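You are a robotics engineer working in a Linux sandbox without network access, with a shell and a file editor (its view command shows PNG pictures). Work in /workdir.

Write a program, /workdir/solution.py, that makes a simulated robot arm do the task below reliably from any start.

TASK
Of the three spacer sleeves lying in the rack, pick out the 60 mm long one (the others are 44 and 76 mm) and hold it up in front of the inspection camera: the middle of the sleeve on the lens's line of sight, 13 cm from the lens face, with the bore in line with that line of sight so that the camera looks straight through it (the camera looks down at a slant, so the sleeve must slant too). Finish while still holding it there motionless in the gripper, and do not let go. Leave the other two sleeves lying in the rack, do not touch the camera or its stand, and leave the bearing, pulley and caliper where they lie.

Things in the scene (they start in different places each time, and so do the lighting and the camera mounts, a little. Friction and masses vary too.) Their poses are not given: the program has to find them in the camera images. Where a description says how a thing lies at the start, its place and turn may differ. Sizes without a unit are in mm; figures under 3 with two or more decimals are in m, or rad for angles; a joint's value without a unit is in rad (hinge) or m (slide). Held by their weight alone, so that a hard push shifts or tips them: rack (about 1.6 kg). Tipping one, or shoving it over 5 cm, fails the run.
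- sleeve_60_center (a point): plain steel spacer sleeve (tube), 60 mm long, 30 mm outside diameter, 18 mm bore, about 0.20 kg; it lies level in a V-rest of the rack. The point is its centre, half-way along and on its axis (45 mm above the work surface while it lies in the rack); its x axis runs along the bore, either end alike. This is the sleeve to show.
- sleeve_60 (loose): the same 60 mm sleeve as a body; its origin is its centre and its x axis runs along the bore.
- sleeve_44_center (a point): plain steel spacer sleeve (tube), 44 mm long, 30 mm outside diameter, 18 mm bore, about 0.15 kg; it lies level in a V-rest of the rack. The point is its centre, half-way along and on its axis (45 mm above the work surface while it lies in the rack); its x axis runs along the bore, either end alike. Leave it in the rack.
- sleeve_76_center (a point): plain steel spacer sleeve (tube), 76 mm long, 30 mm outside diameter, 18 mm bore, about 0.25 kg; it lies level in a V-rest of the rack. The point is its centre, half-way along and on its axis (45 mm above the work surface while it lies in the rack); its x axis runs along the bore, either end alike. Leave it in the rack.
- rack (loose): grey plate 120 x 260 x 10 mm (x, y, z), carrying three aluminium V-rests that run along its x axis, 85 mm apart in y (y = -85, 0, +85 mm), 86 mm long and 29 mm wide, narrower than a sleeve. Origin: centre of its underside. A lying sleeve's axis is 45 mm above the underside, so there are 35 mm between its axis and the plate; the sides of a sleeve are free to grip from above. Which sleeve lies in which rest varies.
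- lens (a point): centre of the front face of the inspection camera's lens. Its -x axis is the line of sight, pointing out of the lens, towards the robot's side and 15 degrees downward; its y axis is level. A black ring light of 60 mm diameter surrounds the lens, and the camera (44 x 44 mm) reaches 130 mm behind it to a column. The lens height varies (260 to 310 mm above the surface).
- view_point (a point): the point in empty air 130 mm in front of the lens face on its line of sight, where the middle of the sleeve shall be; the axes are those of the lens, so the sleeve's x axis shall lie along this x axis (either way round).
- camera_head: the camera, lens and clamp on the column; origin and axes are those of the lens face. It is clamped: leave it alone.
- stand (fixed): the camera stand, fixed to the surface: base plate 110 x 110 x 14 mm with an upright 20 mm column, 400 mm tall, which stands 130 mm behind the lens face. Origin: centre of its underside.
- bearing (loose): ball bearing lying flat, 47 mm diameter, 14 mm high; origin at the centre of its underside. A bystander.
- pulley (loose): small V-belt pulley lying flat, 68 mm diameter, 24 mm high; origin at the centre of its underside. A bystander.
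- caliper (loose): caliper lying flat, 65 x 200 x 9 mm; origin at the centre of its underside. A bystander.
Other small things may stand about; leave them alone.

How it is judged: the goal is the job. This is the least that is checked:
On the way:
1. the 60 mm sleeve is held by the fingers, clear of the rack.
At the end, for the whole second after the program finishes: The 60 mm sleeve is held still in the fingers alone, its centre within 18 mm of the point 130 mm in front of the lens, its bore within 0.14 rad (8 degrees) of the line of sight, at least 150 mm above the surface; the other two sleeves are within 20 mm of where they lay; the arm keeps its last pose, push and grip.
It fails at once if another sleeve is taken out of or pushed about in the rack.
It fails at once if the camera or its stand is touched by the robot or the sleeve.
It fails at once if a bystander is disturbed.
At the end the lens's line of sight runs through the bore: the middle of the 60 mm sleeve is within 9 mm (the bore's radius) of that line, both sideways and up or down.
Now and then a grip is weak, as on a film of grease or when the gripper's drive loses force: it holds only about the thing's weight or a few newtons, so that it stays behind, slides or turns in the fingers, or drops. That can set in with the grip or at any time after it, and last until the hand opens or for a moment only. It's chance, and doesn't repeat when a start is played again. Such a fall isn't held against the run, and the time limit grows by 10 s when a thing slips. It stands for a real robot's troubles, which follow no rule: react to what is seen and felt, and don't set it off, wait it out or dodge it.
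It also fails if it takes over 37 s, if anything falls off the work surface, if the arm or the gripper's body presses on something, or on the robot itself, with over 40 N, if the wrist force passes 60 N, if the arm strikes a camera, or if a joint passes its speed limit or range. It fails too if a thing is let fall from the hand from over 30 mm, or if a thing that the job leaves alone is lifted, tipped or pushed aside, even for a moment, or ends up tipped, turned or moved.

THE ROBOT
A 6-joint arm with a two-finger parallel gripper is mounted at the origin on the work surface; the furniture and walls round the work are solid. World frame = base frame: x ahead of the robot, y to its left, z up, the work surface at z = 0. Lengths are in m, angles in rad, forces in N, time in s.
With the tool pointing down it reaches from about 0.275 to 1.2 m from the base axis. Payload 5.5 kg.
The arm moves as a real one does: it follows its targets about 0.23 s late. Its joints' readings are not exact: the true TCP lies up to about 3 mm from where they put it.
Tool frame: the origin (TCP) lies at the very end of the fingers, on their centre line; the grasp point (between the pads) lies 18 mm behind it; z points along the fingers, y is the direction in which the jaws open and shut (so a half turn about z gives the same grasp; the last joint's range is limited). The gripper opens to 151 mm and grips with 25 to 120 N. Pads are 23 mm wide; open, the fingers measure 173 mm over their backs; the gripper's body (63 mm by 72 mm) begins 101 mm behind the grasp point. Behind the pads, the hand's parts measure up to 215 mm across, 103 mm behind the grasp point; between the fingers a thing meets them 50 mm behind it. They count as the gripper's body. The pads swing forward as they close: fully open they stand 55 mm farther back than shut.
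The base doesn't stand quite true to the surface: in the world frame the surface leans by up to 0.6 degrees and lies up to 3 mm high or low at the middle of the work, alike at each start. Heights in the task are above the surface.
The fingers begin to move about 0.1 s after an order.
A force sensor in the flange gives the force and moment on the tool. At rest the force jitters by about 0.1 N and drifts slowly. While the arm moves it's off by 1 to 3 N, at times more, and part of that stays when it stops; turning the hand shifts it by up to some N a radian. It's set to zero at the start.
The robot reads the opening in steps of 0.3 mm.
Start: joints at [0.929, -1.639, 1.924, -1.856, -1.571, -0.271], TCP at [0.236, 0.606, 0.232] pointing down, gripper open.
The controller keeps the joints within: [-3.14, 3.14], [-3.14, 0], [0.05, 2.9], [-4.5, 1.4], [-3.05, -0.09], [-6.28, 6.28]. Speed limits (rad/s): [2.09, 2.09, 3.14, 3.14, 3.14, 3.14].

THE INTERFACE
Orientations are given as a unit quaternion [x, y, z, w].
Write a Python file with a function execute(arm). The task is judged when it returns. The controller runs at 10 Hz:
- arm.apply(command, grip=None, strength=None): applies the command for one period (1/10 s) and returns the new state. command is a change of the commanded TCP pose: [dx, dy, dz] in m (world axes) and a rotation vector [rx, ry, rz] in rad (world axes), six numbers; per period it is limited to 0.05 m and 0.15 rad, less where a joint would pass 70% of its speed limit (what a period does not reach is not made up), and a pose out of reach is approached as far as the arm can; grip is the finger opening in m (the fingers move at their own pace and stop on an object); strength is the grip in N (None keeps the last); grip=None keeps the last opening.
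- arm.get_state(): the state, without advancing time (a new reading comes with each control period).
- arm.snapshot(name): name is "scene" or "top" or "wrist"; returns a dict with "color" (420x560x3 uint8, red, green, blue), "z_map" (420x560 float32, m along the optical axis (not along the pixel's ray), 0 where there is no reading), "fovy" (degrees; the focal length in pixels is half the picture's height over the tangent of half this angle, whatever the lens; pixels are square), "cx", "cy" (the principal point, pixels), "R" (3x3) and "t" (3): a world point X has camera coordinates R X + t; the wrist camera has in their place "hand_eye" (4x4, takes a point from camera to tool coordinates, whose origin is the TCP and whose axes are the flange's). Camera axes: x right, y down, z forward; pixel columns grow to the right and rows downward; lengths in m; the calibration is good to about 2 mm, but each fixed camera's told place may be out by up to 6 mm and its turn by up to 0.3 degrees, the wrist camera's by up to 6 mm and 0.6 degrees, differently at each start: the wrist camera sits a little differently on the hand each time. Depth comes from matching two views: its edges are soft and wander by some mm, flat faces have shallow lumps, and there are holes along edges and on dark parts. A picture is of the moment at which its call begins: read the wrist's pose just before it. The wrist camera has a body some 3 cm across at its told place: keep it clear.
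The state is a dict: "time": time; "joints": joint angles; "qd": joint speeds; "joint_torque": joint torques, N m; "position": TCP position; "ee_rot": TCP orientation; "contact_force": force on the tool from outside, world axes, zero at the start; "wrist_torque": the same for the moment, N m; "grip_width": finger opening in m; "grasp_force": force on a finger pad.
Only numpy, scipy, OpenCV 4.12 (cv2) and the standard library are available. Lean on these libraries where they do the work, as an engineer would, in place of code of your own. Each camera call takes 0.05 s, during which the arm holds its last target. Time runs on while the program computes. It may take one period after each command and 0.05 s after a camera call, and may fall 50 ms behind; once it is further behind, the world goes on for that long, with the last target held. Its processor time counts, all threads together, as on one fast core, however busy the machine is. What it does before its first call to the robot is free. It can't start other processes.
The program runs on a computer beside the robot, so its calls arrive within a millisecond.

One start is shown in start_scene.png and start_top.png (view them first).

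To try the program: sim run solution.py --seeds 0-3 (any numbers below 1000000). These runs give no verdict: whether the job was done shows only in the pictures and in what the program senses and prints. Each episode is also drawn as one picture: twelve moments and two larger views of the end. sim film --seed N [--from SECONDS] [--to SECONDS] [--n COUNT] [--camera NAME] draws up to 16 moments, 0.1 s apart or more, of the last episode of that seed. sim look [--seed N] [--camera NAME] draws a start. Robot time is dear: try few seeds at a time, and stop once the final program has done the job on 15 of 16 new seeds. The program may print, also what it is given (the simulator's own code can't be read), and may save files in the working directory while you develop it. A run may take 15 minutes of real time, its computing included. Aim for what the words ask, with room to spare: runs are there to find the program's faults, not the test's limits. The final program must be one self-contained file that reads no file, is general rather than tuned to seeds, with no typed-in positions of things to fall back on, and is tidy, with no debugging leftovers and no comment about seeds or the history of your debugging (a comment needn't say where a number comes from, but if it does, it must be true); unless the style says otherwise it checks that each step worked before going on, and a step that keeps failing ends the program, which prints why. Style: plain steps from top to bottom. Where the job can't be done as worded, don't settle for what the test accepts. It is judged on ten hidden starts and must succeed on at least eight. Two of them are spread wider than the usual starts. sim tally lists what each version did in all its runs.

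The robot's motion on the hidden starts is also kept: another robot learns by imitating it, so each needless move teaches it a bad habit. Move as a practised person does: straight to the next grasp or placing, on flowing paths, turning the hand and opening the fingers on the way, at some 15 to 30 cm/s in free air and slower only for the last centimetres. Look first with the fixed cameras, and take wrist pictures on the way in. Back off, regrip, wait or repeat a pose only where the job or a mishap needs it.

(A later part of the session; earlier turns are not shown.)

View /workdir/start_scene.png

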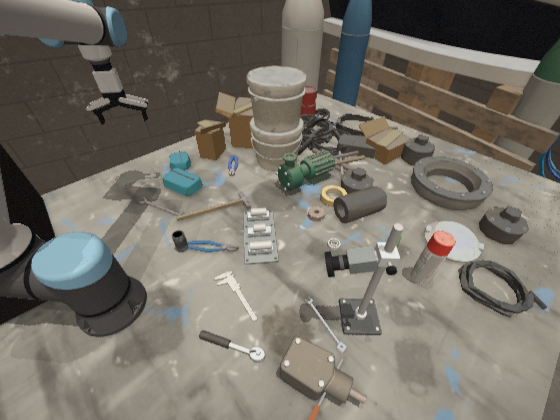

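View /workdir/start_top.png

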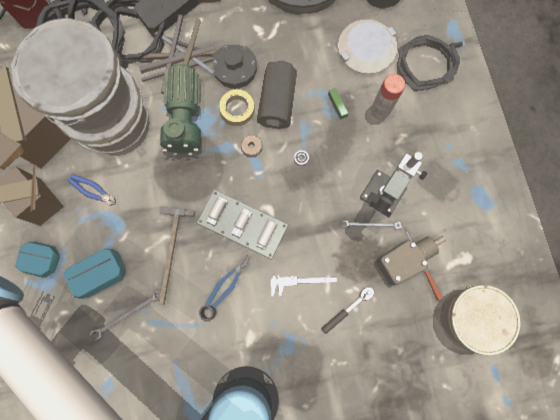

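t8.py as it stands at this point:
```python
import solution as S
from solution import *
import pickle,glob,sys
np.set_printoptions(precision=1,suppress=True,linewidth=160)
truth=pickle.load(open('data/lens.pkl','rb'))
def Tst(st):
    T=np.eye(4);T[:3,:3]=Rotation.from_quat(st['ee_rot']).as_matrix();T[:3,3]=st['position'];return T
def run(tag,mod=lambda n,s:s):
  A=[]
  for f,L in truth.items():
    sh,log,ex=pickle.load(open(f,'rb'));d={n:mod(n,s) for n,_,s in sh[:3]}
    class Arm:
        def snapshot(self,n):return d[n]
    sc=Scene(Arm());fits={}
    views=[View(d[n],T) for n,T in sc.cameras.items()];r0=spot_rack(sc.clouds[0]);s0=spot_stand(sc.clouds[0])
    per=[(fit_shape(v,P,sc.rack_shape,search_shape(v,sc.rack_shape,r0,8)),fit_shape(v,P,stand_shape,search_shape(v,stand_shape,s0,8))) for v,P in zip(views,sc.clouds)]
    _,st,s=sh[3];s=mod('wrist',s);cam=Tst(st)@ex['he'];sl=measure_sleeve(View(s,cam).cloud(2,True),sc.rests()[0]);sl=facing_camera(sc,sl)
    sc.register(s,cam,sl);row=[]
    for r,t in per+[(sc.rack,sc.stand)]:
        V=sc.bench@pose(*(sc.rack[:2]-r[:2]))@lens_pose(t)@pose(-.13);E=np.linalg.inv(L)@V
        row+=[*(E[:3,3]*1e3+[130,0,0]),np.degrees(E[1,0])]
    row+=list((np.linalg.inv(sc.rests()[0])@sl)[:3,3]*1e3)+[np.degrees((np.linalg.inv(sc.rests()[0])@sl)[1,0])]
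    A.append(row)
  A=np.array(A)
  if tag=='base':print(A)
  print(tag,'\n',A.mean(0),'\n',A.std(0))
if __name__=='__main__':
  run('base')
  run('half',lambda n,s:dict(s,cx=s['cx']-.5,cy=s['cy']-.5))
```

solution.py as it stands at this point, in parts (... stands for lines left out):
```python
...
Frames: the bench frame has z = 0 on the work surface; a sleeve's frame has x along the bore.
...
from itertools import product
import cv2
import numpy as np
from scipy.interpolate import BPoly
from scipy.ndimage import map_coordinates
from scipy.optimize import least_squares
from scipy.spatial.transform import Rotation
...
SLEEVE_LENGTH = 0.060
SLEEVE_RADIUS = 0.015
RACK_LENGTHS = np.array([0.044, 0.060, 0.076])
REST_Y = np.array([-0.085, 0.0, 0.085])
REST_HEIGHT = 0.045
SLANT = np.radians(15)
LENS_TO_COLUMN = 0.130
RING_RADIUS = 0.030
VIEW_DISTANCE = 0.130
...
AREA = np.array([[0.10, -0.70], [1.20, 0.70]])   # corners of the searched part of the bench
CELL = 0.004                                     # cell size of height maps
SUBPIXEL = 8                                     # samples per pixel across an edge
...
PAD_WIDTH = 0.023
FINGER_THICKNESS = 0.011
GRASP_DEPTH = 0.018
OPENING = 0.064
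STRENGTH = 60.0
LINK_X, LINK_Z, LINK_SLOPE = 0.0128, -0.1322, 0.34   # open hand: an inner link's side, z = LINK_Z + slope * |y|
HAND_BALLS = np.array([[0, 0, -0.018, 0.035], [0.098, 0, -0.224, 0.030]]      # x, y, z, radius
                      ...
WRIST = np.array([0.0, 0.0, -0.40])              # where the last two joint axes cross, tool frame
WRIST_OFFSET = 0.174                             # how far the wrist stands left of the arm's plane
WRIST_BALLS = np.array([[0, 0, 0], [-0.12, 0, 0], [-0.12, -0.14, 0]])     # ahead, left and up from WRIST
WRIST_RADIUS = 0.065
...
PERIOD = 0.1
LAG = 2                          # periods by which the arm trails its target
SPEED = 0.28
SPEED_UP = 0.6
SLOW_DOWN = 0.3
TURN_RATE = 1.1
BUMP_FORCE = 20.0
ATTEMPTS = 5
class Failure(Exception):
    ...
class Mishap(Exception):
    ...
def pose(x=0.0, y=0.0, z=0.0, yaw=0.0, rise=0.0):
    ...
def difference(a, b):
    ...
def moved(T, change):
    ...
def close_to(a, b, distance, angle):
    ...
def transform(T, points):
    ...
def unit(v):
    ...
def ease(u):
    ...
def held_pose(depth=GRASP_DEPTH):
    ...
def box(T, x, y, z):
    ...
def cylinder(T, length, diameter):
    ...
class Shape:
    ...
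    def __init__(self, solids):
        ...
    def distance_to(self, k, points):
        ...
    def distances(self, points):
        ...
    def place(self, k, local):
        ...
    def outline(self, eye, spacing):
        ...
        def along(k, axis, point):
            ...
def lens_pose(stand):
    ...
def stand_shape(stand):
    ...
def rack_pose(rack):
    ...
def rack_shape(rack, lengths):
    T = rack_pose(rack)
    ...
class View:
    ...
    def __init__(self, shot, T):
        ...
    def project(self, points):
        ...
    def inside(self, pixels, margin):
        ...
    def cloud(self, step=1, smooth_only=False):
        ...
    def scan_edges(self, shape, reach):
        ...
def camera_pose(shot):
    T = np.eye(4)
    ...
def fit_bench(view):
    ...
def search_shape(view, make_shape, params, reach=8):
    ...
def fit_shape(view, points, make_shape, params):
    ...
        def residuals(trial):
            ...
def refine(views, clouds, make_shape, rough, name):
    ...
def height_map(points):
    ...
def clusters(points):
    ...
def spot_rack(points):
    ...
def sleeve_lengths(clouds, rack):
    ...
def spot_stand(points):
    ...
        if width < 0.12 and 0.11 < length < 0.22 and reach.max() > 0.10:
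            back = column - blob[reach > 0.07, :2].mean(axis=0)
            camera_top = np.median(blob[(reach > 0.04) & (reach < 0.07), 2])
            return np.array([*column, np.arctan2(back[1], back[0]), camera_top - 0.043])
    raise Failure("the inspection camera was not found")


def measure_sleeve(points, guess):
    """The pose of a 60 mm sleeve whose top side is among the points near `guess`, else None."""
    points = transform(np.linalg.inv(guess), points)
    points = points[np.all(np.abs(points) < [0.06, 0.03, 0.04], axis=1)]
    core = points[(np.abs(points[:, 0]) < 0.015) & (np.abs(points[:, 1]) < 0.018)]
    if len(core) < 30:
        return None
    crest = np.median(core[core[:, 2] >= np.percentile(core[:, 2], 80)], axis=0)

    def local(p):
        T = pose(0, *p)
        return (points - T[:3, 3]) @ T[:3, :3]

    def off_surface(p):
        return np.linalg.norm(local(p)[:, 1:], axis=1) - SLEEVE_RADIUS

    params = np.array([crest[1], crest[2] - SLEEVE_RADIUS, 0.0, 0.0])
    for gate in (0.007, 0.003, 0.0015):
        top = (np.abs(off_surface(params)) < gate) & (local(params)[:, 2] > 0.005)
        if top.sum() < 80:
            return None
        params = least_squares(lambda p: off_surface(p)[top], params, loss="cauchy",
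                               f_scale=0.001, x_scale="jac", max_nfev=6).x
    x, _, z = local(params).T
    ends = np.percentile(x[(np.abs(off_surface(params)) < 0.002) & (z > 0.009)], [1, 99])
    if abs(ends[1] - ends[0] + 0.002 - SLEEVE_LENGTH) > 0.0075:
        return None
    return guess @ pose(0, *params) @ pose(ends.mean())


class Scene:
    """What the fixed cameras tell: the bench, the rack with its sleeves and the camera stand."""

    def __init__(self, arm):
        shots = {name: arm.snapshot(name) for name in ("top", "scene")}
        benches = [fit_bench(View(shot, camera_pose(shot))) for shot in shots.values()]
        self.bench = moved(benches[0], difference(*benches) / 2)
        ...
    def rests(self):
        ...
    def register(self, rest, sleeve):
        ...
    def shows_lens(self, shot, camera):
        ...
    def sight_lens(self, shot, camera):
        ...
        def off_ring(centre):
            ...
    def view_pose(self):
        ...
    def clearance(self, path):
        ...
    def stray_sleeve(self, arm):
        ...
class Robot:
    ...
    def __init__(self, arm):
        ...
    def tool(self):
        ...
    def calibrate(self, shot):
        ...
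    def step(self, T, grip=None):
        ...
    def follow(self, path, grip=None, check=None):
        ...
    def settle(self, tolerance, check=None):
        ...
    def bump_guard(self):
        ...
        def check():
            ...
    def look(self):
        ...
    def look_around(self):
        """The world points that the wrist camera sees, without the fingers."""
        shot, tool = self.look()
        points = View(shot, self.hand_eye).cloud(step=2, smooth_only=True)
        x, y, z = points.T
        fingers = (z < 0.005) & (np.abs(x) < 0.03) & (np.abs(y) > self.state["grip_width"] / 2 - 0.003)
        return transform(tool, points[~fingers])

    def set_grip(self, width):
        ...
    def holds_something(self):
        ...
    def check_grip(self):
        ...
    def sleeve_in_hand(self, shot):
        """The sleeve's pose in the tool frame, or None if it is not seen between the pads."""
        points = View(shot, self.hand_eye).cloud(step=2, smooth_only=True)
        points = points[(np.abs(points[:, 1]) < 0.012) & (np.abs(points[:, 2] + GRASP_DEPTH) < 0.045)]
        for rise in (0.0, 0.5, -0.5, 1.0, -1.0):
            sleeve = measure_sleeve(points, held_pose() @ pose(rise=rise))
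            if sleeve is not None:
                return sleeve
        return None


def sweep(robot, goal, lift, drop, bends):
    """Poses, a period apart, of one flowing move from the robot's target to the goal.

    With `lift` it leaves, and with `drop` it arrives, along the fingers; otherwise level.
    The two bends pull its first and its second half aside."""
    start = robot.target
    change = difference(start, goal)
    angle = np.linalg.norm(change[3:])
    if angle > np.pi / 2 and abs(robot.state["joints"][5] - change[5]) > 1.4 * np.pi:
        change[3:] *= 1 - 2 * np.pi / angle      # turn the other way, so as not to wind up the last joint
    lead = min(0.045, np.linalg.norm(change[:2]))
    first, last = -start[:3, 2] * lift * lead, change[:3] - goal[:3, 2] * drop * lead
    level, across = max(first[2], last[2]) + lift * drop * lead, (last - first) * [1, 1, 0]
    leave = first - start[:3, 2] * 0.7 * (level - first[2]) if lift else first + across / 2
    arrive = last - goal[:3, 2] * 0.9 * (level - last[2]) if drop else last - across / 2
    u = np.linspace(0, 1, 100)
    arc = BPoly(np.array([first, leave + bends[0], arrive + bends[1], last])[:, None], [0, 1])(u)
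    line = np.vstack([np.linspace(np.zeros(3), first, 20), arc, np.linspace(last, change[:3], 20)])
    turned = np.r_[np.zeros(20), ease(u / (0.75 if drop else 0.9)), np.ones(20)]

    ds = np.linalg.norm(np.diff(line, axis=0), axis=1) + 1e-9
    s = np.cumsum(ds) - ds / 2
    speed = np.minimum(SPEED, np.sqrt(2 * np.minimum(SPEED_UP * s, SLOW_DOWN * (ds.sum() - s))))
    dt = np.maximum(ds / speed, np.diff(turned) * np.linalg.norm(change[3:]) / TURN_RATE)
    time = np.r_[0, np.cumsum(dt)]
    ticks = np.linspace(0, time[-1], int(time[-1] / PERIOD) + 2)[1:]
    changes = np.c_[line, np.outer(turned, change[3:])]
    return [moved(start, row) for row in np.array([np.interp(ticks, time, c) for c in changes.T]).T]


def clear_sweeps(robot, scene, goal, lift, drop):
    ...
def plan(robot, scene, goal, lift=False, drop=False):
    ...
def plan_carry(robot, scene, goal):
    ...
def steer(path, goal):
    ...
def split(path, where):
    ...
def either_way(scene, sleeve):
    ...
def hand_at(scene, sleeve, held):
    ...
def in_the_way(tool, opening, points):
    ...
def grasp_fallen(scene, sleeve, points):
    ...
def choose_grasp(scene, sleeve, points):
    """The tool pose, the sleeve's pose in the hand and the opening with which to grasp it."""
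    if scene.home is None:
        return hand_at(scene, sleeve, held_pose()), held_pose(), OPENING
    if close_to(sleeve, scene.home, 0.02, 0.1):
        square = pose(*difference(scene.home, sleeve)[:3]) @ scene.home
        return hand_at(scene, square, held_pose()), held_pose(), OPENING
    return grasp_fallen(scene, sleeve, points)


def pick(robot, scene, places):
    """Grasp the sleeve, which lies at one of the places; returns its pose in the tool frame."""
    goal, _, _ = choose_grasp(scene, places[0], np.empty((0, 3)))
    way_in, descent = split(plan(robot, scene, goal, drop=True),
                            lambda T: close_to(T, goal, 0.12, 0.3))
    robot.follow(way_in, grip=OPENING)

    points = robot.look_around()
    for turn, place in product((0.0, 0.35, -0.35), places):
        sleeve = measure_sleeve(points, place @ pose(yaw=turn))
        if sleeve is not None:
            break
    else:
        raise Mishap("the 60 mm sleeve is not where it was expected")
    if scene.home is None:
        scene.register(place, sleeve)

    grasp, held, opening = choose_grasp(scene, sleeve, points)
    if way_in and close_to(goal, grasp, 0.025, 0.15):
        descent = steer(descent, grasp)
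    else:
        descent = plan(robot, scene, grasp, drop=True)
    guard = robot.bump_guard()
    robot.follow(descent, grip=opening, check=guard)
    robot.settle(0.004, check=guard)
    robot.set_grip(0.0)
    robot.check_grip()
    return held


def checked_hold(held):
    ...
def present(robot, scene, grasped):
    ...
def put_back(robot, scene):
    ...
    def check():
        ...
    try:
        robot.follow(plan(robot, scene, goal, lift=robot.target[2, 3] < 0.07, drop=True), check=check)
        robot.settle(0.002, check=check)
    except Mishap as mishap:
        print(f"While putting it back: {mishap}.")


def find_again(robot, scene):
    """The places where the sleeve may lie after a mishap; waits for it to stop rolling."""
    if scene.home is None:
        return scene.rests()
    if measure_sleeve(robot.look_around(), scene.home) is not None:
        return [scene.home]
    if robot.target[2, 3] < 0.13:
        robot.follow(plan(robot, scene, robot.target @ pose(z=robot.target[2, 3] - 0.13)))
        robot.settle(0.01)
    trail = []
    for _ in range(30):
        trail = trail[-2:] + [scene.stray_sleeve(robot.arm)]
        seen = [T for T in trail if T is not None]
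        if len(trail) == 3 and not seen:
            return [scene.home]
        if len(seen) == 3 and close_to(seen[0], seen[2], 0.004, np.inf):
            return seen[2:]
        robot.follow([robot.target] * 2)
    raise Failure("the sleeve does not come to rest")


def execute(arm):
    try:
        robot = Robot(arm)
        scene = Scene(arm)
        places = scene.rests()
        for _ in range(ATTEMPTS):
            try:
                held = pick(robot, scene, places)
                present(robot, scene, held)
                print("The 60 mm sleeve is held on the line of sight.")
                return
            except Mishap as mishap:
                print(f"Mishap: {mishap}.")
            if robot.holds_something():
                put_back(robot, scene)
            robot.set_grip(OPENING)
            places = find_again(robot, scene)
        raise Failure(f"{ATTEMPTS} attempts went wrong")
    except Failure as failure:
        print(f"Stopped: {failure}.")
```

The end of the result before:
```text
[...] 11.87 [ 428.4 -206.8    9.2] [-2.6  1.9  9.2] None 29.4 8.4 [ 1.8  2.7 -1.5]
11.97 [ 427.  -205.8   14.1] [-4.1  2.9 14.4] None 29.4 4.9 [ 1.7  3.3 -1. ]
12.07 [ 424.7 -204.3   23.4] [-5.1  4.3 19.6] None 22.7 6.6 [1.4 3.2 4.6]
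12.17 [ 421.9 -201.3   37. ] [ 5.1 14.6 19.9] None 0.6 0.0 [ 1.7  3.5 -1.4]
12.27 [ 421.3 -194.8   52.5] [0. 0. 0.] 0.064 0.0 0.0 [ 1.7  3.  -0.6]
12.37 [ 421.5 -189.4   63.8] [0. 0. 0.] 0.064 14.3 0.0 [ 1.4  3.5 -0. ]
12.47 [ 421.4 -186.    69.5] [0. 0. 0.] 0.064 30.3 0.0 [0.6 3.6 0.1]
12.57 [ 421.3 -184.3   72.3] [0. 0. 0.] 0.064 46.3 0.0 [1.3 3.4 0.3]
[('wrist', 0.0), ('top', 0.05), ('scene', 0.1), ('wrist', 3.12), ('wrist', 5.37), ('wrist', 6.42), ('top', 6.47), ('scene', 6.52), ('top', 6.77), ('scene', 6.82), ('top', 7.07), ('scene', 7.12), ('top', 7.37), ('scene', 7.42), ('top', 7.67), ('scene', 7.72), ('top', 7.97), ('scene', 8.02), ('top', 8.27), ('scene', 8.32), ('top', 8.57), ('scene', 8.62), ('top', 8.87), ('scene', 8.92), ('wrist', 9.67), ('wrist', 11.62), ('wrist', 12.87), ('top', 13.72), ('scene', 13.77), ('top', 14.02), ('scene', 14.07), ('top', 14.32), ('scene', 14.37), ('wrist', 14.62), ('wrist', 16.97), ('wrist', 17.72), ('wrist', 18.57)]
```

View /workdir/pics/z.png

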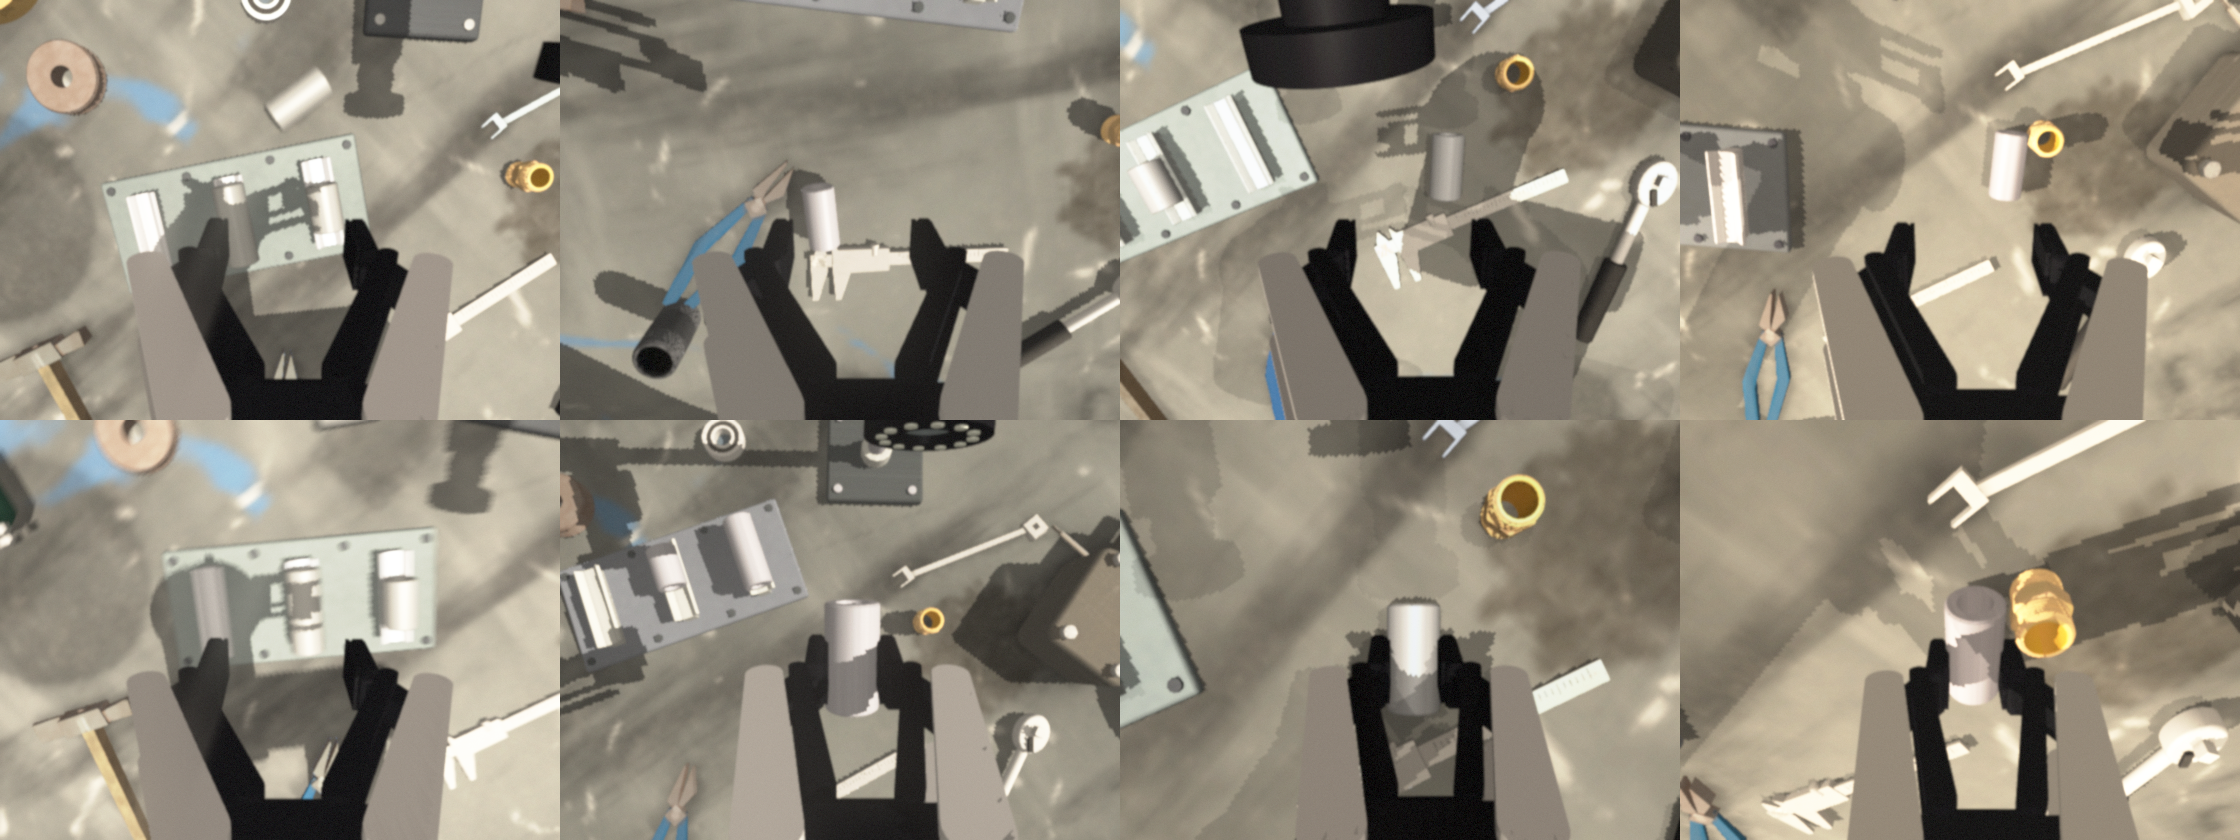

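```bash
cd /workdir; python3 - <<'E'
s=open('solution.py').read()
def R(a,b,n=1):
    global s
    assert s.count(a)==n,(a,s.count(a))
    s=s.replace(a,b)
def B(a,b,new):
    global s
    i=s.index(a);j=s.index(b,i);s=s[:i]+new+s[j:]
B("    x, _, z = local(params).T","class Scene",'''    x, y, z = local(params).T
    on_surface = np.abs(off_surface(params)) < 0.002
    crown = on_surface & (z > 0.009)
    if crown.sum() < 60:
        return None
    start, end = np.percentile(x[crown], [1, 99])
    footprint = (x > start) & (x < end) & (np.abs(y) < 0.011) & (z > -0.005)
    is_round = on_surface[footprint].mean() > 0.8 and np.std(y[crown]) > 0.0045
    if not is_round or abs(params[1]) > 0.02 or abs(end - start + 0.002 - SLEEVE_LENGTH) > 0.0075:
        return None
    return guess @ pose(0, *params) @ pose((start + end) / 2)


''')
R('''        fingers = (z < 0.005) & (np.abs(x) < 0.03) & (np.abs(y) > self.state["grip_width"] / 2 - 0.003)
        return transform(tool, points[~fingers])''','''        fingers = (z < 0.005) & (np.abs(y) > self.state["grip_width"] / 2 - 0.003)
        return transform(tool, points[(np.abs(x) > 0.035) | ~(fingers | (z < -0.055))])''')
R("without the fingers.","without the hand's own.")
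open('solution.py','w').write(s)
E
cat > t15.py <<'E'
from t8 import *
import re
src=open('solution.py').read().replace("    if not is_round or","    global DBG;DBG=(on_surface[footprint].mean()*100,np.std(y[crown])*1e3,params[1]*1e3,(end-start+.002)*1e3,crown.sum())\n    if not is_round or");M={};exec(src,M)
A=[];H=[];N=[]
for f in sorted(glob.glob('old/run_truth*')+glob.glob('data/run*')):
    sh,log,ex=pickle.load(open(f,'rb'));d={n:s for n,_,s in sh[:3]}
    class Arm:
        cur=sh[0]
        def snapshot(self,n):return self.cur[2] if n=='wrist' else d[n]
        def get_state(self):return self.cur[1]
    a=Arm();r=M['Robot'](a);sc=M['Scene'](a);a.cur=sh[3];P=r.look_around()
    o=[]
    for i,T in enumerate(sc.rests()):
        M['DBG']=[np.nan]*5;m=M['measure_sleeve'](P,T);o.append(m is not None);(A if i==0 else N).append(M['DBG'])
        if i==0:home=m
    for x in sh[4:]:
        if x[0]!='wrist':continue
        if x[1]['grasp_force']>30:
            m=r.sleeve_in_hand(x[2]);H.append(M['DBG']);assert m is not None,(f,x[1]['time'])
        a.cur=x;M['DBG']=None;m=M['measure_sleeve'](r.look_around(),home)
        if m is not None:print('  at home',round(x[1]['time'],1),np.array(M['DBG']))
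    print(f,o)
    if '567_50' in f:
        sc.register(sc.rests()[0],home);r.state=[x for x in sh if x[0]=='wrist'][-1][1];r.target=r.tool();h=r.sleeve_in_hand(sh[-1][2]);g=hand_at(sc,sc.home,h);print(sc.clearance([r.target]),sc.clearance([g]),[sc.clearance([T@np.linalg.inv(h)]) for T in either_way(sc,sc.home)])
        print(np.array([sc.clearance([T]) for T in sweep(r,g,True,True,np.outer([-.18,-.15],[.83,-.55,0]))])*1e3)
for X in(A,H):print(np.nanmin(X,0),np.nanmax(X,0))
print(np.sort(np.array(N)[:,3]))
E
OMP_NUM_THREADS=1 python3 t15.py
```

```text
data/run_drop0.14_564_18.pkl [True, False, False]
data/run_drop0.14_567_50.pkl [True, False, False]
0.06956567834961905 0.13383863085164094 [np.float64(0.014837426417031604), np.float64(0.13383863085164094)]
[ 71.6  76.5  82.5  86.3  72.4  58.2  46.   30.9   8.8  -7.5  -0.9  18.2  38.4  59.3  74.2  87.9 102.  116.2 128.4 140.4 147.7 155.3 163.2 171.2 179.1 186.8
 194.1 201.  206.3 208.8 210.  209.8 206.4 194.7 178.3 161.1 145.1 133.8 134.2 133.8 133.7 133.8 133.8]
data/run_drop0.14_572_22.pkl [True, False, False]
data/run_drop0.14_607_68.pkl [True, False, False]
old/run_truth_447_137.pkl [True, False, False]
old/run_truth_461_52.pkl [True, False, False]
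old/run_truth_468_59.pkl [True, False, False]
old/run_truth_479_60.pkl [True, False, False]
old/run_truth_483_28.pkl [True, False, False]
  at home 4.8 [  99.4    6.6    0.9   57.6 1105. ]
  at home 6.1 [  99.8    6.8    0.2   57.3 1166. ]
  at home 6.2 [  99.4    6.7    0.2   57.5 1163. ]
old/run_truth_492_29.pkl [True, False, False]
old/run_truth_502_68.pkl [True, False, False]
old/run_truth_514_23.pkl [True, False, False]
old/run_truth_523_47.pkl [True, False, False]
old/run_truth_524_98.pkl [True, False, False]
old/run_truth_527_38.pkl [True, False, False]
old/run_truth_535_54.pkl [True, False, False]
old/run_truth_570_2.pkl [True, False, False]
  at home 5.5 [ 99.5   6.   -0.3  57.6 902. ]
  at home 6.3 [ 99.7   6.5  -0.4  57.9 798. ]
  at home 6.4 [ 99.9   6.6  -0.4  57.2 788. ]
old/run_truth_617_22.pkl [True, False, False]
old/run_truth_629_11.pkl [True, False, False]
old/run_truth_637_20.pkl [True, False, False]
[ 97.    5.9  -5.   55.8 324. ] [ 99.8   6.6   4.2  58.6 532. ]
[ 93.4   6.5 -11.3  56.7 895. ] [ 100.     6.8    6.9   58.3 1184. ]
[ 40.9  41.2  41.3  41.4  41.4  41.6  41.7  41.8  41.9  42.1  42.1  42.2  42.3  42.4  42.5  42.5  42.5  71.8  71.8  71.9  71.9  72.2  72.3  72.5  72.5  72.6
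  72.7  73.1  73.2  73.4  73.6  98.8 104.3 113.2   nan   nan   nan   nan   nan   nan]
```

```bash
cd /workdir; python3 - <<'E'
s=open('solution.py').read()
def R(a,b,n=1):
    global s
    assert s.count(a)==n,(a,s.count(a))
    s=s.replace(a,b)
R("    if not is_round or abs(params[1]) > 0.02 or abs(end - start + 0.002 - SLEEVE_LENGTH) > 0.0075:","    length = end - start + 0.005      # the depth map rounds the ends off\n    if not is_round or abs(params[1]) > 0.02 or abs(length - SLEEVE_LENGTH) > 0.007:")
R("    turned = np.r_[np.zeros(20), ease(u / (0.75 if drop else 0.9)), np.ones(20)]","    begin = 0.3 if lift and angle > np.pi / 2 else 0.0      # a big turn waits until the hand is in the open\n    turned = np.r_[np.zeros(20), ease((u - begin) / ((0.75 if drop else 0.9) - begin)), np.ones(20)]")
R("robot.settle(0.004, check=guard)","robot.settle(0.008, check=guard)")
R("def find_again(robot, scene):","def find_again(robot, scene, places):")
R("    if scene.home is None:\n        return scene.rests()\n","    if scene.home is None:\n        return places[1:] + places[:1]\n")
R("places = find_again(robot, scene)","places = find_again(robot, scene, places)")
open('solution.py','w').write(s)
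E
cat solution.py; awk 'length>110' solution.py; python3 -m pyflakes solution.py
```

```text
"""Pick the 60 mm sleeve out of the rack and hold it on the inspection camera's line of sight.

The fixed cameras find the rack and the camera stand. The wrist camera refines the sleeve's place
on the way down, and on the way up sees both the held sleeve and the lens, so that most of the
cameras' mounting errors drop out. A sleeve that slips is laid back or found again, and regrasped.

Frames: the bench frame has z = 0 on the work surface; a sleeve's frame has x along the bore.
"""
from itertools import product

import cv2
import numpy as np
from scipy.interpolate import BPoly
from scipy.ndimage import map_coordinates
from scipy.optimize import least_squares
from scipy.spatial.transform import Rotation

cv2.setNumThreads(1)

# The things
SLEEVE_LENGTH = 0.060
SLEEVE_RADIUS = 0.015
RACK_LENGTHS = np.array([0.044, 0.060, 0.076])
REST_Y = np.array([-0.085, 0.0, 0.085])
REST_HEIGHT = 0.045
SLANT = np.radians(15)
LENS_TO_COLUMN = 0.130
RING_RADIUS = 0.030
VIEW_DISTANCE = 0.130

# Vision
AREA = np.array([[0.10, -0.70], [1.20, 0.70]])   # corners of the searched part of the bench
CELL = 0.004                                     # cell size of height maps
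SUBPIXEL = 8                                     # samples per pixel across an edge

# The hand
PAD_WIDTH = 0.023
FINGER_THICKNESS = 0.011
GRASP_DEPTH = 0.018
OPENING = 0.064
STRENGTH = 60.0
LINK_X, LINK_Z, LINK_SLOPE = 0.0128, -0.1322, 0.34   # open hand: an inner link's side, z = LINK_Z + slope * |y|
HAND_BALLS = np.array([[0, 0, -0.018, 0.035], [0.098, 0, -0.224, 0.030]]      # x, y, z, radius
                      + [[0, y, z, 0.035] for y in (-0.035, 0.035) for z in (-0.07, -0.12)]
                      + [[0, 0, z, 0.050] for z in (-0.15, -0.19, -0.23, -0.27, -0.31, -0.35)])

# The arm's wrist
WRIST = np.array([0.0, 0.0, -0.40])              # where the last two joint axes cross, tool frame
WRIST_OFFSET = 0.174                             # how far the wrist stands left of the arm's plane
WRIST_BALLS = np.array([[0, 0, 0], [-0.12, 0, 0], [-0.12, -0.14, 0]])     # ahead, left and up from WRIST
WRIST_RADIUS = 0.065

# Motion
PERIOD = 0.1
LAG = 2                          # periods by which the arm trails its target
SPEED = 0.28
SPEED_UP = 0.6
SLOW_DOWN = 0.3
TURN_RATE = 1.1
BUMP_FORCE = 20.0
ATTEMPTS = 5


class Failure(Exception):
    """The job cannot go on."""


class Mishap(Exception):
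    """This attempt went wrong, but another may succeed."""


# ---------------------------------------------------------------- geometry

def pose(x=0.0, y=0.0, z=0.0, yaw=0.0, rise=0.0):
    """4x4 pose whose x axis has heading `yaw` and climbs by `rise`."""
    cy, sy, cr, sr = np.cos(yaw), np.sin(yaw), np.cos(rise), np.sin(rise)
    return np.array([[cy * cr, -sy, -cy * sr, x],
                     [sy * cr, cy, -sy * sr, y],
                     [sr, 0.0, cr, z],
                     [0.0, 0.0, 0.0, 1.0]])


def difference(a, b):
    """The shift and rotation vector, in world axes, that take pose a to pose b."""
    return np.r_[b[:3, 3] - a[:3, 3], Rotation.from_matrix(b[:3, :3] @ a[:3, :3].T).as_rotvec()]


def moved(T, change):
    """Pose T after a shift and a rotation vector in world axes."""
    result = np.eye(4)
    result[:3, :3] = Rotation.from_rotvec(change[3:]).as_matrix() @ T[:3, :3]
    result[:3, 3] = T[:3, 3] + change[:3]
    return result


def close_to(a, b, distance, angle):
    change = difference(a, b)
    return np.linalg.norm(change[:3]) < distance and np.linalg.norm(change[3:]) < angle


def transform(T, points):
    return points @ T[:3, :3].T + T[:3, 3]


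def unit(v):
    return v / np.linalg.norm(v, axis=-1, keepdims=True)


def ease(u):
    u = np.clip(u, 0, 1)
    return u * u * (3 - 2 * u)


def held_pose(depth=GRASP_DEPTH):
    """In the tool frame, a sleeve that lies squarely `depth` behind the fingertips."""
    return pose(z=-depth) @ np.diag([1.0, -1.0, -1.0, 1.0])


def box(T, x, y, z):
    return T, (x / 2, y / 2, z / 2), False


def cylinder(T, length, diameter):
    """A cylinder along the x axis of T."""
    return T, (length / 2, diameter / 2, diameter / 2), True


class Shape:
    """A union of boxes and cylinders."""

    def __init__(self, solids):
        self.T, self.half, self.round = (np.array(column) for column in zip(*solids))

    def distance_to(self, k, points):
        """Signed distances of the points from solid number k (one number, or one for each point)."""
        local = np.einsum("...i,...ij->...j", points - self.T[k, :3, 3], self.T[k, :3, :3])
        x, y, z = np.moveaxis(np.abs(local), -1, 0)
        hx, hy, hz = np.moveaxis(self.half[k], -1, 0)
        a = x - hx
        b = np.where(self.round[k], np.hypot(y, z), y) - hy
        c = np.where(self.round[k], -1.0, z - hz)
        outside = np.sqrt(sum(np.maximum(q, 0) ** 2 for q in (a, b, c)))
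        return outside + np.minimum(np.maximum(np.maximum(a, b), c), 0)

    def distances(self, points):
        """Signed distances, one row for each solid."""
        return np.array([self.distance_to(k, points) for k in range(len(self.T))])

    def place(self, k, local):
        """Positions of points that are given in units of their solid's half sizes."""
        return np.einsum("nij,nj->ni", self.T[k, :3, :3], local * self.half[k]) + self.T[k, :3, 3]

    def outline(self, eye, spacing):
        """Short pieces of all edges and silhouettes: solid number, start and end of each."""
        def along(k, axis, point):
            line = np.tile(point, (int(2 * self.half[k, axis] / spacing) + 2, 1))
            line[:, axis] = np.linspace(-0.9, 0.9, len(line))
            return k, line

        lines = []
        for k, (T, radius) in enumerate(zip(self.T, self.half[:, 1])):
            if self.round[k]:
                a = np.linspace(0, 2 * np.pi, int(2 * np.pi * radius / spacing) + 4)
                lines += [(k, np.c_[np.full_like(a, end), np.cos(a), np.sin(a)]) for end in (-1, 1)]
                _, y, z = (eye - T[:3, 3]) @ T[:3, :3]
                graze = np.arccos(min(radius / np.hypot(y, z), 1.0))
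                lines += [along(k, 0, [0.0, np.cos(b), np.sin(b)])
                          for b in np.arctan2(z, y) + [-graze, graze]]
            else:
                lines += [along(k, axis, np.roll([0.0, u, v], axis))
                          for axis in range(3) for u in (-1, 1) for v in (-1, 1)]
        return (np.concatenate([np.full(len(line) - 1, k) for k, line in lines]),
                np.concatenate([line[:-1] for _, line in lines]),
                np.concatenate([line[1:] for _, line in lines]))


def lens_pose(stand):
    """A stand is given by its column's x and y, its yaw and the height of the lens."""
    x, y, yaw, height = stand
    return pose(x, y, height, yaw) @ pose(-LENS_TO_COLUMN, rise=SLANT)


def stand_shape(stand):
    x, y, yaw, height = stand
    lens, foot = lens_pose(stand), pose(x, y, 0.0, yaw)
    return Shape([cylinder(lens @ pose(0.007), 0.012, 2 * RING_RADIUS),             # ring light
                  cylinder(lens @ pose(0.032), 0.038, 0.034),                       # lens barrel
                  box(lens @ pose(0.081), 0.060, 0.044, 0.044),                     # camera
                  box(foot @ pose(z=height + 0.038), 0.042, 0.044, 0.046),          # clamp
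                  cylinder(foot @ pose(z=0.200, rise=np.pi / 2), 0.400, 0.020),     # column
                  box(foot @ pose(z=0.007), 0.110, 0.110, 0.014)])                  # base plate


def rack_pose(rack):
    x, y, yaw = rack
    return pose(x, y, 0.0, yaw)


def rack_shape(rack, lengths):
    T = rack_pose(rack)
    return Shape([cylinder(T @ pose(0, y, REST_HEIGHT), length, 2 * SLEEVE_RADIUS)
                  for y, length in zip(REST_Y, lengths)]
                 + [box(T @ pose(0, y, 0.021), 0.086, 0.029, 0.022) for y in REST_Y]
                 + [box(T @ pose(z=0.005), 0.120, 0.260, 0.010)])


# ---------------------------------------------------------------- vision

class View:
    """A picture with depth; T takes camera coordinates to the frame that is worked in."""

    def __init__(self, shot, T):
        self.T, self.color, self.depth = T, shot["color"], shot["z_map"]
        self.focal = self.depth.shape[0] / 2 / np.tan(np.radians(shot["fovy"]) / 2)
        self.centre = np.array([shot["cx"], shot["cy"]])

    def project(self, points):
        local = (points - self.T[:3, 3]) @ self.T[:3, :3]
        return local[:, :2] / local[:, 2:] * self.focal + self.centre, local[:, 2]

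    def inside(self, pixels, margin):
        return np.all((pixels > margin) & (pixels < np.array(self.depth.shape[::-1]) - margin), axis=1)

    def cloud(self, step=1, smooth_only=False):
        """The measured points, if wished without those that are smeared across depth edges."""
        good = self.depth > 0
        if smooth_only:
            jump = cv2.morphologyEx(self.depth, cv2.MORPH_GRADIENT, np.ones((3, 3)))
            good &= jump < 8 * self.depth / self.focal
        v, u = (index * step for index in np.nonzero(good[::step, ::step]))
        z = self.depth[v, u]
        local = np.array([(u - self.centre[0]) * z / self.focal, (v - self.centre[1]) * z / self.focal, z])
        return (self.T[:3, :3] @ local + self.T[:3, 3:]).T

    def scan_edges(self, shape, reach):
        """Colour contrast across the shape's visible edges, to `reach` pixels on either side.

        Returns for each piece of edge its solid's number, its place on that solid, its pixel,
        its normal in the picture and the contrast along that normal."""
        eye = self.T[:3, 3]
        k, start, end = shape.outline(eye, spacing=2 * np.linalg.norm(shape.T[0, :3, 3] - eye) / self.focal)
        local = (start + end) / 2
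        points = shape.place(k, local)
        pixel, z = self.project(points)
        tangent = self.project(shape.place(k, end))[0] - self.project(shape.place(k, start))[0]
        measured = map_coordinates(self.depth, pixel.T[::-1], order=0)
        towards_eye = points + unit(eye - points) * np.array([0.003, 0.012, 0.03])[:, None, None]
        visible = (self.inside(pixel, 3) & ((measured == 0) | (measured > z - 0.05))
                   & (shape.distances(towards_eye).min(axis=(0, 1)) > -0.0004)
                   & (np.linalg.norm(tangent, axis=1) > 0.7))
        if not visible.any():
            raise Failure("a fixed camera cannot see the rack or the stand")
        pixel, across = pixel[visible], unit(tangent[visible])[:, ::-1] * [1, -1]
        offsets = np.linspace(-reach - 0.5, reach + 0.5, int((2 * reach + 1) * SUBPIXEL) + 1)
        line = np.float32(pixel[:, None] + across[:, None] * offsets[:, None])
        profile = cv2.remap(np.sqrt(np.float32(self.color)), line, None, cv2.INTER_CUBIC,
                            borderMode=cv2.BORDER_REPLICATE)
        contrast = np.linalg.norm(profile[:, SUBPIXEL:] - profile[:, :-SUBPIXEL], axis=2)
        return k[visible], local[visible], pixel, across, contrast


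def camera_pose(shot):
    T = np.eye(4)
    T[:3, :3], T[:3, 3] = shot["R"].T, -shot["R"].T @ shot["t"]
    return T


def fit_bench(view):
    """The pose of the bench frame, from the plane on which most of the view's points lie."""
    points = view.cloud(step=3)
    points = points[np.all((points[:, :2] > AREA[0]) & (points[:, :2] < AREA[1]), axis=1)]
    terms, plane = np.c_[points[:, :2], np.ones(len(points))], np.zeros(3)
    for gate in (0.025, 0.010, 0.006, 0.005, 0.005):
        flat = np.abs(points[:, 2] - terms @ plane) < gate
        plane = np.linalg.lstsq(terms[flat], points[flat, 2], rcond=None)[0]
    return moved(np.eye(4), np.array([0, 0, plane[2], plane[1], -plane[0], 0]))


def search_shape(view, make_shape, params, reach=8):
    """The x, y and yaw, on a grid round `params`, that put most of the outline on colour edges."""
    k, local, pixel, across, contrast = view.scan_edges(make_shape(params), reach)
    nudges = np.eye(3, len(params)) * [[0.002], [0.002], [0.015]]
    slopes = [np.sum((view.project(make_shape(params + nudge).place(k, local))[0] - pixel) * across, axis=1)
              for nudge in nudges]
    grid = np.indices((17, 17, 17)).reshape(3, -1).T - 8
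    index = (np.float32(grid) @ np.float32(slopes) + reach) * SUBPIXEL
    index = np.clip(index + 0.5, 0, contrast.shape[1] - 1).astype(np.int32)
    votes = np.tanh(contrast / 1.5)[np.arange(len(k)), index].sum(axis=1)
    return params + grid[votes.argmax()] @ nudges


def fit_shape(view, points, make_shape, params):
    """Fit a shape to colour edges and depth points; None if too little of its outline matches."""
    shape = make_shape(params)
    points = points[points[:, 2] > 0.025]
    points = points[np.all(np.abs(points[:, :2] - shape.T[:, :2, 3].mean(axis=0)) < 0.15, axis=1)]
    points = points[shape.distances(points).min(axis=0) < 0.012]
    points = points[::len(points) // 800 + 1]
    depth_noise = 0.006 * np.linalg.norm(shape.T[0, :3, 3] - view.T[:3, 3])
    for reach in (2.0, 1.5):
        shape = make_shape(params)
        distances = shape.distances(points)
        near = np.abs(distances.min(axis=0)) < 0.007
        owner, surface = distances.argmin(axis=0)[near], points[near]
        k, local, pixel, across, contrast = view.scan_edges(shape, reach)
        offset = contrast.argmax(axis=1) / SUBPIXEL - reach
        found = (contrast.max(axis=1) > 0.5) & (np.abs(offset) < reach)
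        if found.sum() < 20:
            return None
        edge = pixel + across * offset[:, None]

        def residuals(trial):
            shape = make_shape(trial)
            miss = np.sum((view.project(shape.place(k, local))[0] - edge) * across, axis=1)
            return np.r_[miss[found] / 0.4, shape.distance_to(owner, surface) / depth_noise]

        params = least_squares(residuals, params, loss="soft_l1", ftol=1e-3, max_nfev=12, x_scale="jac").x
    return params if np.mean(found & (np.abs(offset) < 0.7 * reach)) > 0.35 else None


def refine(views, clouds, make_shape, rough, name):
    """The mean of a thing's fits in the fixed cameras' views."""
    fits = [fit_shape(view, points, make_shape, search_shape(view, make_shape, rough))
            for view, points in zip(views, clouds)]
    fits = [fit for fit in fits if fit is not None]
    if not fits:
        raise Failure(f"the {name} does not match its outline in either fixed camera")
    return np.mean(fits, axis=0)


def height_map(points):
    """The highest point in each cell; rows go with y and columns with x."""
    size = np.round((AREA[1] - AREA[0]) / CELL).astype(int)
    column, row = np.round((points[:, :2] - AREA[0]) / CELL).astype(int).T
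    inside = (column >= 0) & (column < size[0]) & (row >= 0) & (row < size[1])
    heights = np.zeros(size[0] * size[1], np.float32)
    np.maximum.at(heights, (row * size[0] + column)[inside], np.float32(points[inside, 2]))
    return heights.reshape(size[::-1])


def clusters(points):
    """The points in groups that hang together as seen from above."""
    count, labels = cv2.connectedComponents(cv2.dilate(np.uint8(height_map(points) > 0), np.ones((3, 3))))
< truncated lines 344-574 >
...            self.target = self.tool()
            self.follow([goal], check=check)
        raise Failure("the arm cannot reach its target")

    def bump_guard(self):
        """A check that stops the arm if the hand meets something; the sensor's sideways offset is left out."""
        free = self.state["contact_force"] * [1, 1, 0]

        def check():
            if np.linalg.norm(self.state["contact_force"] - free) > BUMP_FORCE:
                self.step(moved(self.tool(), np.array([0, 0, 0.004, 0, 0, 0])))
                raise Mishap("the hand bumped into something")
        return check

    def look(self):
        """A wrist picture and the tool pose at which it was taken."""
        self.state = self.arm.get_state()
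        return self.arm.snapshot("wrist"), self.tool()

    def look_around(self):
        """The world points that the wrist camera sees, without the hand's own."""
        shot, tool = self.look()
        points = View(shot, self.hand_eye).cloud(step=2, smooth_only=True)
        x, y, z = points.T
        fingers = (z < 0.005) & (np.abs(y) > self.state["grip_width"] / 2 - 0.003)
        return transform(tool, points[(np.abs(x) > 0.035) | ~(fingers | (z < -0.055))])

    def set_grip(self, width):
        """Order a new opening and wait until the fingers have stopped."""
        for periods in range(15):
            before = self.state["grip_width"]
            self.step(self.target, width)
            if periods > 1 and abs(self.state["grip_width"] - before) < 0.0005:
                return

    def holds_something(self):
        return 0.012 < self.state["grip_width"] < 0.036 and self.state["grasp_force"] > 0.1

    def check_grip(self):
        if not 0.021 < self.state["grip_width"] < 0.035:      # the fingers give a little under load
            raise Mishap("the sleeve is not between the pads")
        if self.weak_periods > 1:
            raise Mishap("the grip has lost its force")

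    def sleeve_in_hand(self, shot):
        """The sleeve's pose in the tool frame, or None if it is not seen between the pads."""
        points = View(shot, self.hand_eye).cloud(step=2, smooth_only=True)
        points = points[(np.abs(points[:, 1]) < 0.012) & (np.abs(points[:, 2] + GRASP_DEPTH) < 0.045)]
        for rise in (0.0, 0.5, -0.5, 1.0, -1.0):
            sleeve = measure_sleeve(points, held_pose() @ pose(rise=rise))
            if sleeve is not None:
                return sleeve
        return None


def sweep(robot, goal, lift, drop, bends):
    """Poses, a period apart, of one flowing move from the robot's target to the goal.

    With `lift` it leaves, and with `drop` it arrives, along the fingers; otherwise level.
    The two bends pull its first and its second half aside."""
    start = robot.target
    change = difference(start, goal)
    angle = np.linalg.norm(change[3:])
    if angle > np.pi / 2 and abs(robot.state["joints"][5] - change[5]) > 1.4 * np.pi:
        change[3:] *= 1 - 2 * np.pi / angle      # turn the other way, so as not to wind up the last joint
    lead = min(0.045, np.linalg.norm(change[:2]))
    first, last = -start[:3, 2] * lift * lead, change[:3] - goal[:3, 2] * drop * lead
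    level, across = max(first[2], last[2]) + lift * drop * lead, (last - first) * [1, 1, 0]
    leave = first - start[:3, 2] * 0.7 * (level - first[2]) if lift else first + across / 2
    arrive = last - goal[:3, 2] * 0.9 * (level - last[2]) if drop else last - across / 2
    u = np.linspace(0, 1, 100)
    arc = BPoly(np.array([first, leave + bends[0], arrive + bends[1], last])[:, None], [0, 1])(u)
    line = np.vstack([np.linspace(np.zeros(3), first, 20), arc, np.linspace(last, change[:3], 20)])
    begin = 0.3 if lift and angle > np.pi / 2 else 0.0      # a big turn waits until the hand is in the open
    turned = np.r_[np.zeros(20), ease((u - begin) / ((0.75 if drop else 0.9) - begin)), np.ones(20)]

    ds = np.linalg.norm(np.diff(line, axis=0), axis=1) + 1e-9
    s = np.cumsum(ds) - ds / 2
    speed = np.minimum(SPEED, np.sqrt(2 * np.minimum(SPEED_UP * s, SLOW_DOWN * (ds.sum() - s))))
    dt = np.maximum(ds / speed, np.diff(turned) * np.linalg.norm(change[3:]) / TURN_RATE)
    time = np.r_[0, np.cumsum(dt)]
    ticks = np.linspace(0, time[-1], int(time[-1] / PERIOD) + 2)[1:]
    changes = np.c_[line, np.outer(turned, change[3:])]
    return [moved(start, row) for row in np.array([np.interp(ticks, time, c) for c in changes.T]).T]


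def clear_sweeps(robot, scene, goal, lift, drop):
    """Sweeps that keep clear of the inspection camera, bent to, from or round it, straightest first."""
    towards, aside = unit(scene.view_pose()[:3, :2].T * [1, 1, 0])
    wanted = np.clip(0.55 * scene.clearance([robot.target, goal]), 0.008, 0.04)
    bends = product((0.0, -0.07, -0.18), (*np.arange(0.0, 0.25, 0.02), -0.06, -0.15), (0.0, 0.12, -0.12))
    for early, late, side in sorted(bends, key=lambda bend: np.abs(bend) @ [2, 1, 3]):
        path = sweep(robot, goal, lift, drop, np.outer([early, late], towards) + side * aside)
        if scene.clearance(path) > wanted:
            yield path


def plan(robot, scene, goal, lift=False, drop=False):
    for path in clear_sweeps(robot, scene, goal, lift, drop):
        return path
    raise Failure("there is no way that keeps clear of the inspection camera")


def plan_carry(robot, scene, goal):
    """The way to the goal, in two parts between which the wrist camera should see the lens."""
    for path in clear_sweeps(robot, scene, goal, lift=True, drop=False):
        sights = [i for i, T in enumerate(path[:-LAG - 2])
                  if close_to(T, goal, 0.13, np.pi) and scene.shows_lens(robot.first_shot, T @ robot.hand_eye)]
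        if sights:
            cut = sights[len(sights) // 2] + LAG + 1
            return path[:cut], path[cut:]
    path = plan(robot, scene, goal, lift=True)
    return path[:-4], path[-4:]


def steer(path, goal):
    """The path, eased over so as to end at a slightly different goal."""
    change = difference(path[-1], goal)
    return [moved(T, change * ease((i + 1) / (0.6 * len(path)))) for i, T in enumerate(path)]


def split(path, where):
    """The path before and from its first pose that meets the condition."""
    first = next((i for i, T in enumerate(path) if where(T)), len(path) - 1)
    return path[:first], path[first:]


# ---------------------------------------------------------------- the steps

def either_way(scene, sleeve):
    """The sleeve's pose both ways round, first that which turns the hand least on its way to the lens."""
    return sorted([sleeve, sleeve @ pose(yaw=np.pi)], key=lambda T: -T[:3, 0] @ scene.view_pose()[:3, 0])


def hand_at(scene, sleeve, held):
    """The tool pose that has the sleeve at `held` in the hand, turned away from the camera if need be."""
    tools = [T @ np.linalg.inv(held) for T in either_way(scene, sleeve)]
    return next((T for T in tools if scene.clearance([T]) > 0.015), tools[0])


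def in_the_way(tool, opening, points):
    """How many of the points the fingers, their links and the gripper's body would run into."""
    x, y, z = transform(np.linalg.inv(tool), points).T
    x, y = np.abs(x), np.abs(y) - opening / 2
    return np.sum((z < 0.0) & (x < PAD_WIDTH / 2 + 0.002) & (y < FINGER_THICKNESS + 0.001)
                  | (z < -0.04) & (x < 0.03) & (y < 0.045)
                  | (z < -0.11) & (x < 0.05) & (y < 0.045))


def grasp_fallen(scene, sleeve, points):
    """The plainest grasp that clears the bench, the camera and the points beside a fallen sleeve."""
    to_bench, ways = np.linalg.inv(scene.bench), either_way(scene, sleeve)
    x, y, z = transform(np.linalg.inv(sleeve), points).T
    on_sleeve = (np.abs(x) < 0.6 * SLEEVE_LENGTH) & (np.hypot(y, z) < SLEEVE_RADIUS + 0.004)
    points = points[~on_sleeve & (np.hypot(x, y) < 0.15) & (transform(to_bench, points)[:, 2] > 0.005)]
    options = product((0.0, 0.18, -0.18, 0.35, -0.35, 0.5, -0.5), (0.0, 0.1, -0.1, 0.2, -0.2), (0, 1))
    for pitch, roll, way in sorted(options, key=lambda option: np.abs(option) @ [1, 1, 0.25]):
        corner = abs(np.sin(pitch)) * PAD_WIDTH / 2 + abs(roll) * 0.02      # how far a fingertip dips
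        depth = min((to_bench @ sleeve)[2, 3] - corner - 0.003, GRASP_DEPTH)
        rolled = moved(ways[way], np.r_[0, 0, 0, roll * sleeve[:3, 0]])
        for along in (0.0, 0.010, -0.010):
            held = held_pose(depth) @ pose(rise=pitch) @ pose(along)
            tool = rolled @ np.linalg.inv(held)
            if (depth < 0.0055 or np.linalg.norm(transform(tool, WRIST)[:2]) < 0.25
                    or scene.clearance([tool @ pose(z=-back) for back in (0, 0.05, 0.10)]) < 0.015):
                continue
            for opening in (OPENING, 0.050, 0.040):
                if in_the_way(tool, opening, points) < 8:
                    return tool, held, opening
    raise Failure("the hand has no room where the sleeve has fallen")


def choose_grasp(scene, sleeve, points):
    """The tool pose, the sleeve's pose in the hand and the opening with which to grasp it."""
    if scene.home is None:
        return hand_at(scene, sleeve, held_pose()), held_pose(), OPENING
    if close_to(sleeve, scene.home, 0.02, 0.1):
        square = pose(*difference(scene.home, sleeve)[:3]) @ scene.home
        return hand_at(scene, square, held_pose()), held_pose(), OPENING
    return grasp_fallen(scene, sleeve, points)


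def pick(robot, scene, places):
    """Grasp the sleeve, which lies at one of the places; returns its pose in the tool frame."""
    goal, _, _ = choose_grasp(scene, places[0], np.empty((0, 3)))
    way_in, descent = split(plan(robot, scene, goal, drop=True),
                            lambda T: close_to(T, goal, 0.12, 0.3))
    robot.follow(way_in, grip=OPENING)

    points = robot.look_around()
    for turn, place in product((0.0, 0.35, -0.35), places):
        sleeve = measure_sleeve(points, place @ pose(yaw=turn))
        if sleeve is not None:
            break
    else:
        raise Mishap("the 60 mm sleeve is not where it was expected")
    if scene.home is None:
        scene.register(place, sleeve)

    grasp, held, opening = choose_grasp(scene, sleeve, points)
    if way_in and close_to(goal, grasp, 0.025, 0.15):
        descent = steer(descent, grasp)
    else:
        descent = plan(robot, scene, grasp, drop=True)
    guard = robot.bump_guard()
    robot.follow(descent, grip=opening, check=guard)
    robot.settle(0.008, check=guard)
    robot.set_grip(0.0)
    robot.check_grip()
    return held


def checked_hold(held):
    """The sleeve's pose in the tool frame, provided that it sits well enough to be shown like that."""
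    if held is None or held[2, 3] > -0.005 or not close_to(held, held_pose(), 0.025, 0.25):
        raise Mishap("the sleeve sits badly in the fingers")
    return held


def present(robot, scene, grasped):
    """Carry the sleeve to the line of sight and make sure that it sits still there."""
    goal = scene.view_pose() @ np.linalg.inv(checked_hold(grasped))
    carry, arrival = plan_carry(robot, scene, goal)
    lift, carry = split(carry, lambda T: T[2, 3] > robot.target[2, 3] + 0.09)
    robot.follow(lift, check=robot.check_grip)
    if not close_to(checked_hold(robot.sleeve_in_hand(robot.look()[0])), grasped, 0.008, 0.15):
        raise Mishap("the sleeve slipped as it was lifted")
    robot.follow(carry, check=robot.check_grip)

    shot, tool = robot.look()
    held = checked_hold(robot.sleeve_in_hand(shot))
    robot.follow(arrival[:1], check=robot.check_grip)
    if not scene.sight_lens(shot, tool @ robot.hand_eye):
        print("The wrist camera missed the lens: going by the fixed cameras.")
    robot.follow(steer(arrival[1:], scene.view_pose() @ np.linalg.inv(held)), check=robot.check_grip)

    for _ in range(3):
        robot.settle(0.0007, check=robot.check_grip)
        before, held = held, checked_hold(robot.sleeve_in_hand(robot.look()[0]))
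        if close_to(held, before, 0.0012, 0.03) and robot.weak_periods == 0:
            return
        correction = plan(robot, scene, scene.view_pose() @ np.linalg.inv(held))
        robot.follow(correction + correction[-1:] * LAG, check=robot.check_grip)
    raise Mishap("the sleeve keeps creeping in the fingers")


def put_back(robot, scene):
    """Lay a badly held sleeve back in its rest; stops short if it is lost on the way."""
    held = robot.sleeve_in_hand(robot.look()[0])
    if held is None or not close_to(held, held_pose(), 0.04, 0.7):
        held = held_pose(0.0)
    goal = hand_at(scene, scene.home @ pose(z=0.002), held)
    guard = robot.bump_guard()

    def check():
        guard()
        if not robot.holds_something():
            raise Mishap("the sleeve has dropped")

    try:
        robot.follow(plan(robot, scene, goal, lift=robot.target[2, 3] < 0.07, drop=True), check=check)
        robot.settle(0.002, check=check)
    except Mishap as mishap:
        print(f"While putting it back: {mishap}.")


def find_again(robot, scene, places):
    """The places where the sleeve may lie after a mishap; waits for it to stop rolling."""
    if scene.home is None:
        return places[1:] + places[:1]
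    if measure_sleeve(robot.look_around(), scene.home) is not None:
        return [scene.home]
    if robot.target[2, 3] < 0.13:
        robot.follow(plan(robot, scene, robot.target @ pose(z=robot.target[2, 3] - 0.13)))
        robot.settle(0.01)
    trail = []
    for _ in range(30):
        trail = trail[-2:] + [scene.stray_sleeve(robot.arm)]
        seen = [T for T in trail if T is not None]
        if len(trail) == 3 and not seen:
            return [scene.home]
        if len(seen) == 3 and close_to(seen[0], seen[2], 0.004, np.inf):
            return seen[2:]
        robot.follow([robot.target] * 2)
    raise Failure("the sleeve does not come to rest")


def execute(arm):
    try:
        robot = Robot(arm)
        scene = Scene(arm)
        places = scene.rests()
        for _ in range(ATTEMPTS):
            try:
                held = pick(robot, scene, places)
                present(robot, scene, held)
                print("The 60 mm sleeve is held on the line of sight.")
                return
            except Mishap as mishap:
                print(f"Mishap: {mishap}.")
            if robot.holds_something():
                put_back(robot, scene)
            robot.set_grip(OPENING)
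            places = find_again(robot, scene, places)
        raise Failure(f"{ATTEMPTS} attempts went wrong")
    except Failure as failure:
        print(f"Stopped: {failure}.")
LINK_X, LINK_Z, LINK_SLOPE = 0.0128, -0.1322, 0.34   # open hand: an inner link's side, z = LINK_Z + slope * |y|
        """A check that stops the arm if the hand meets something; the sensor's sideways offset is left out."""
                  if close_to(T, goal, 0.13, np.pi) and scene.shows_lens(robot.first_shot, T @ robot.hand_eye)]
```

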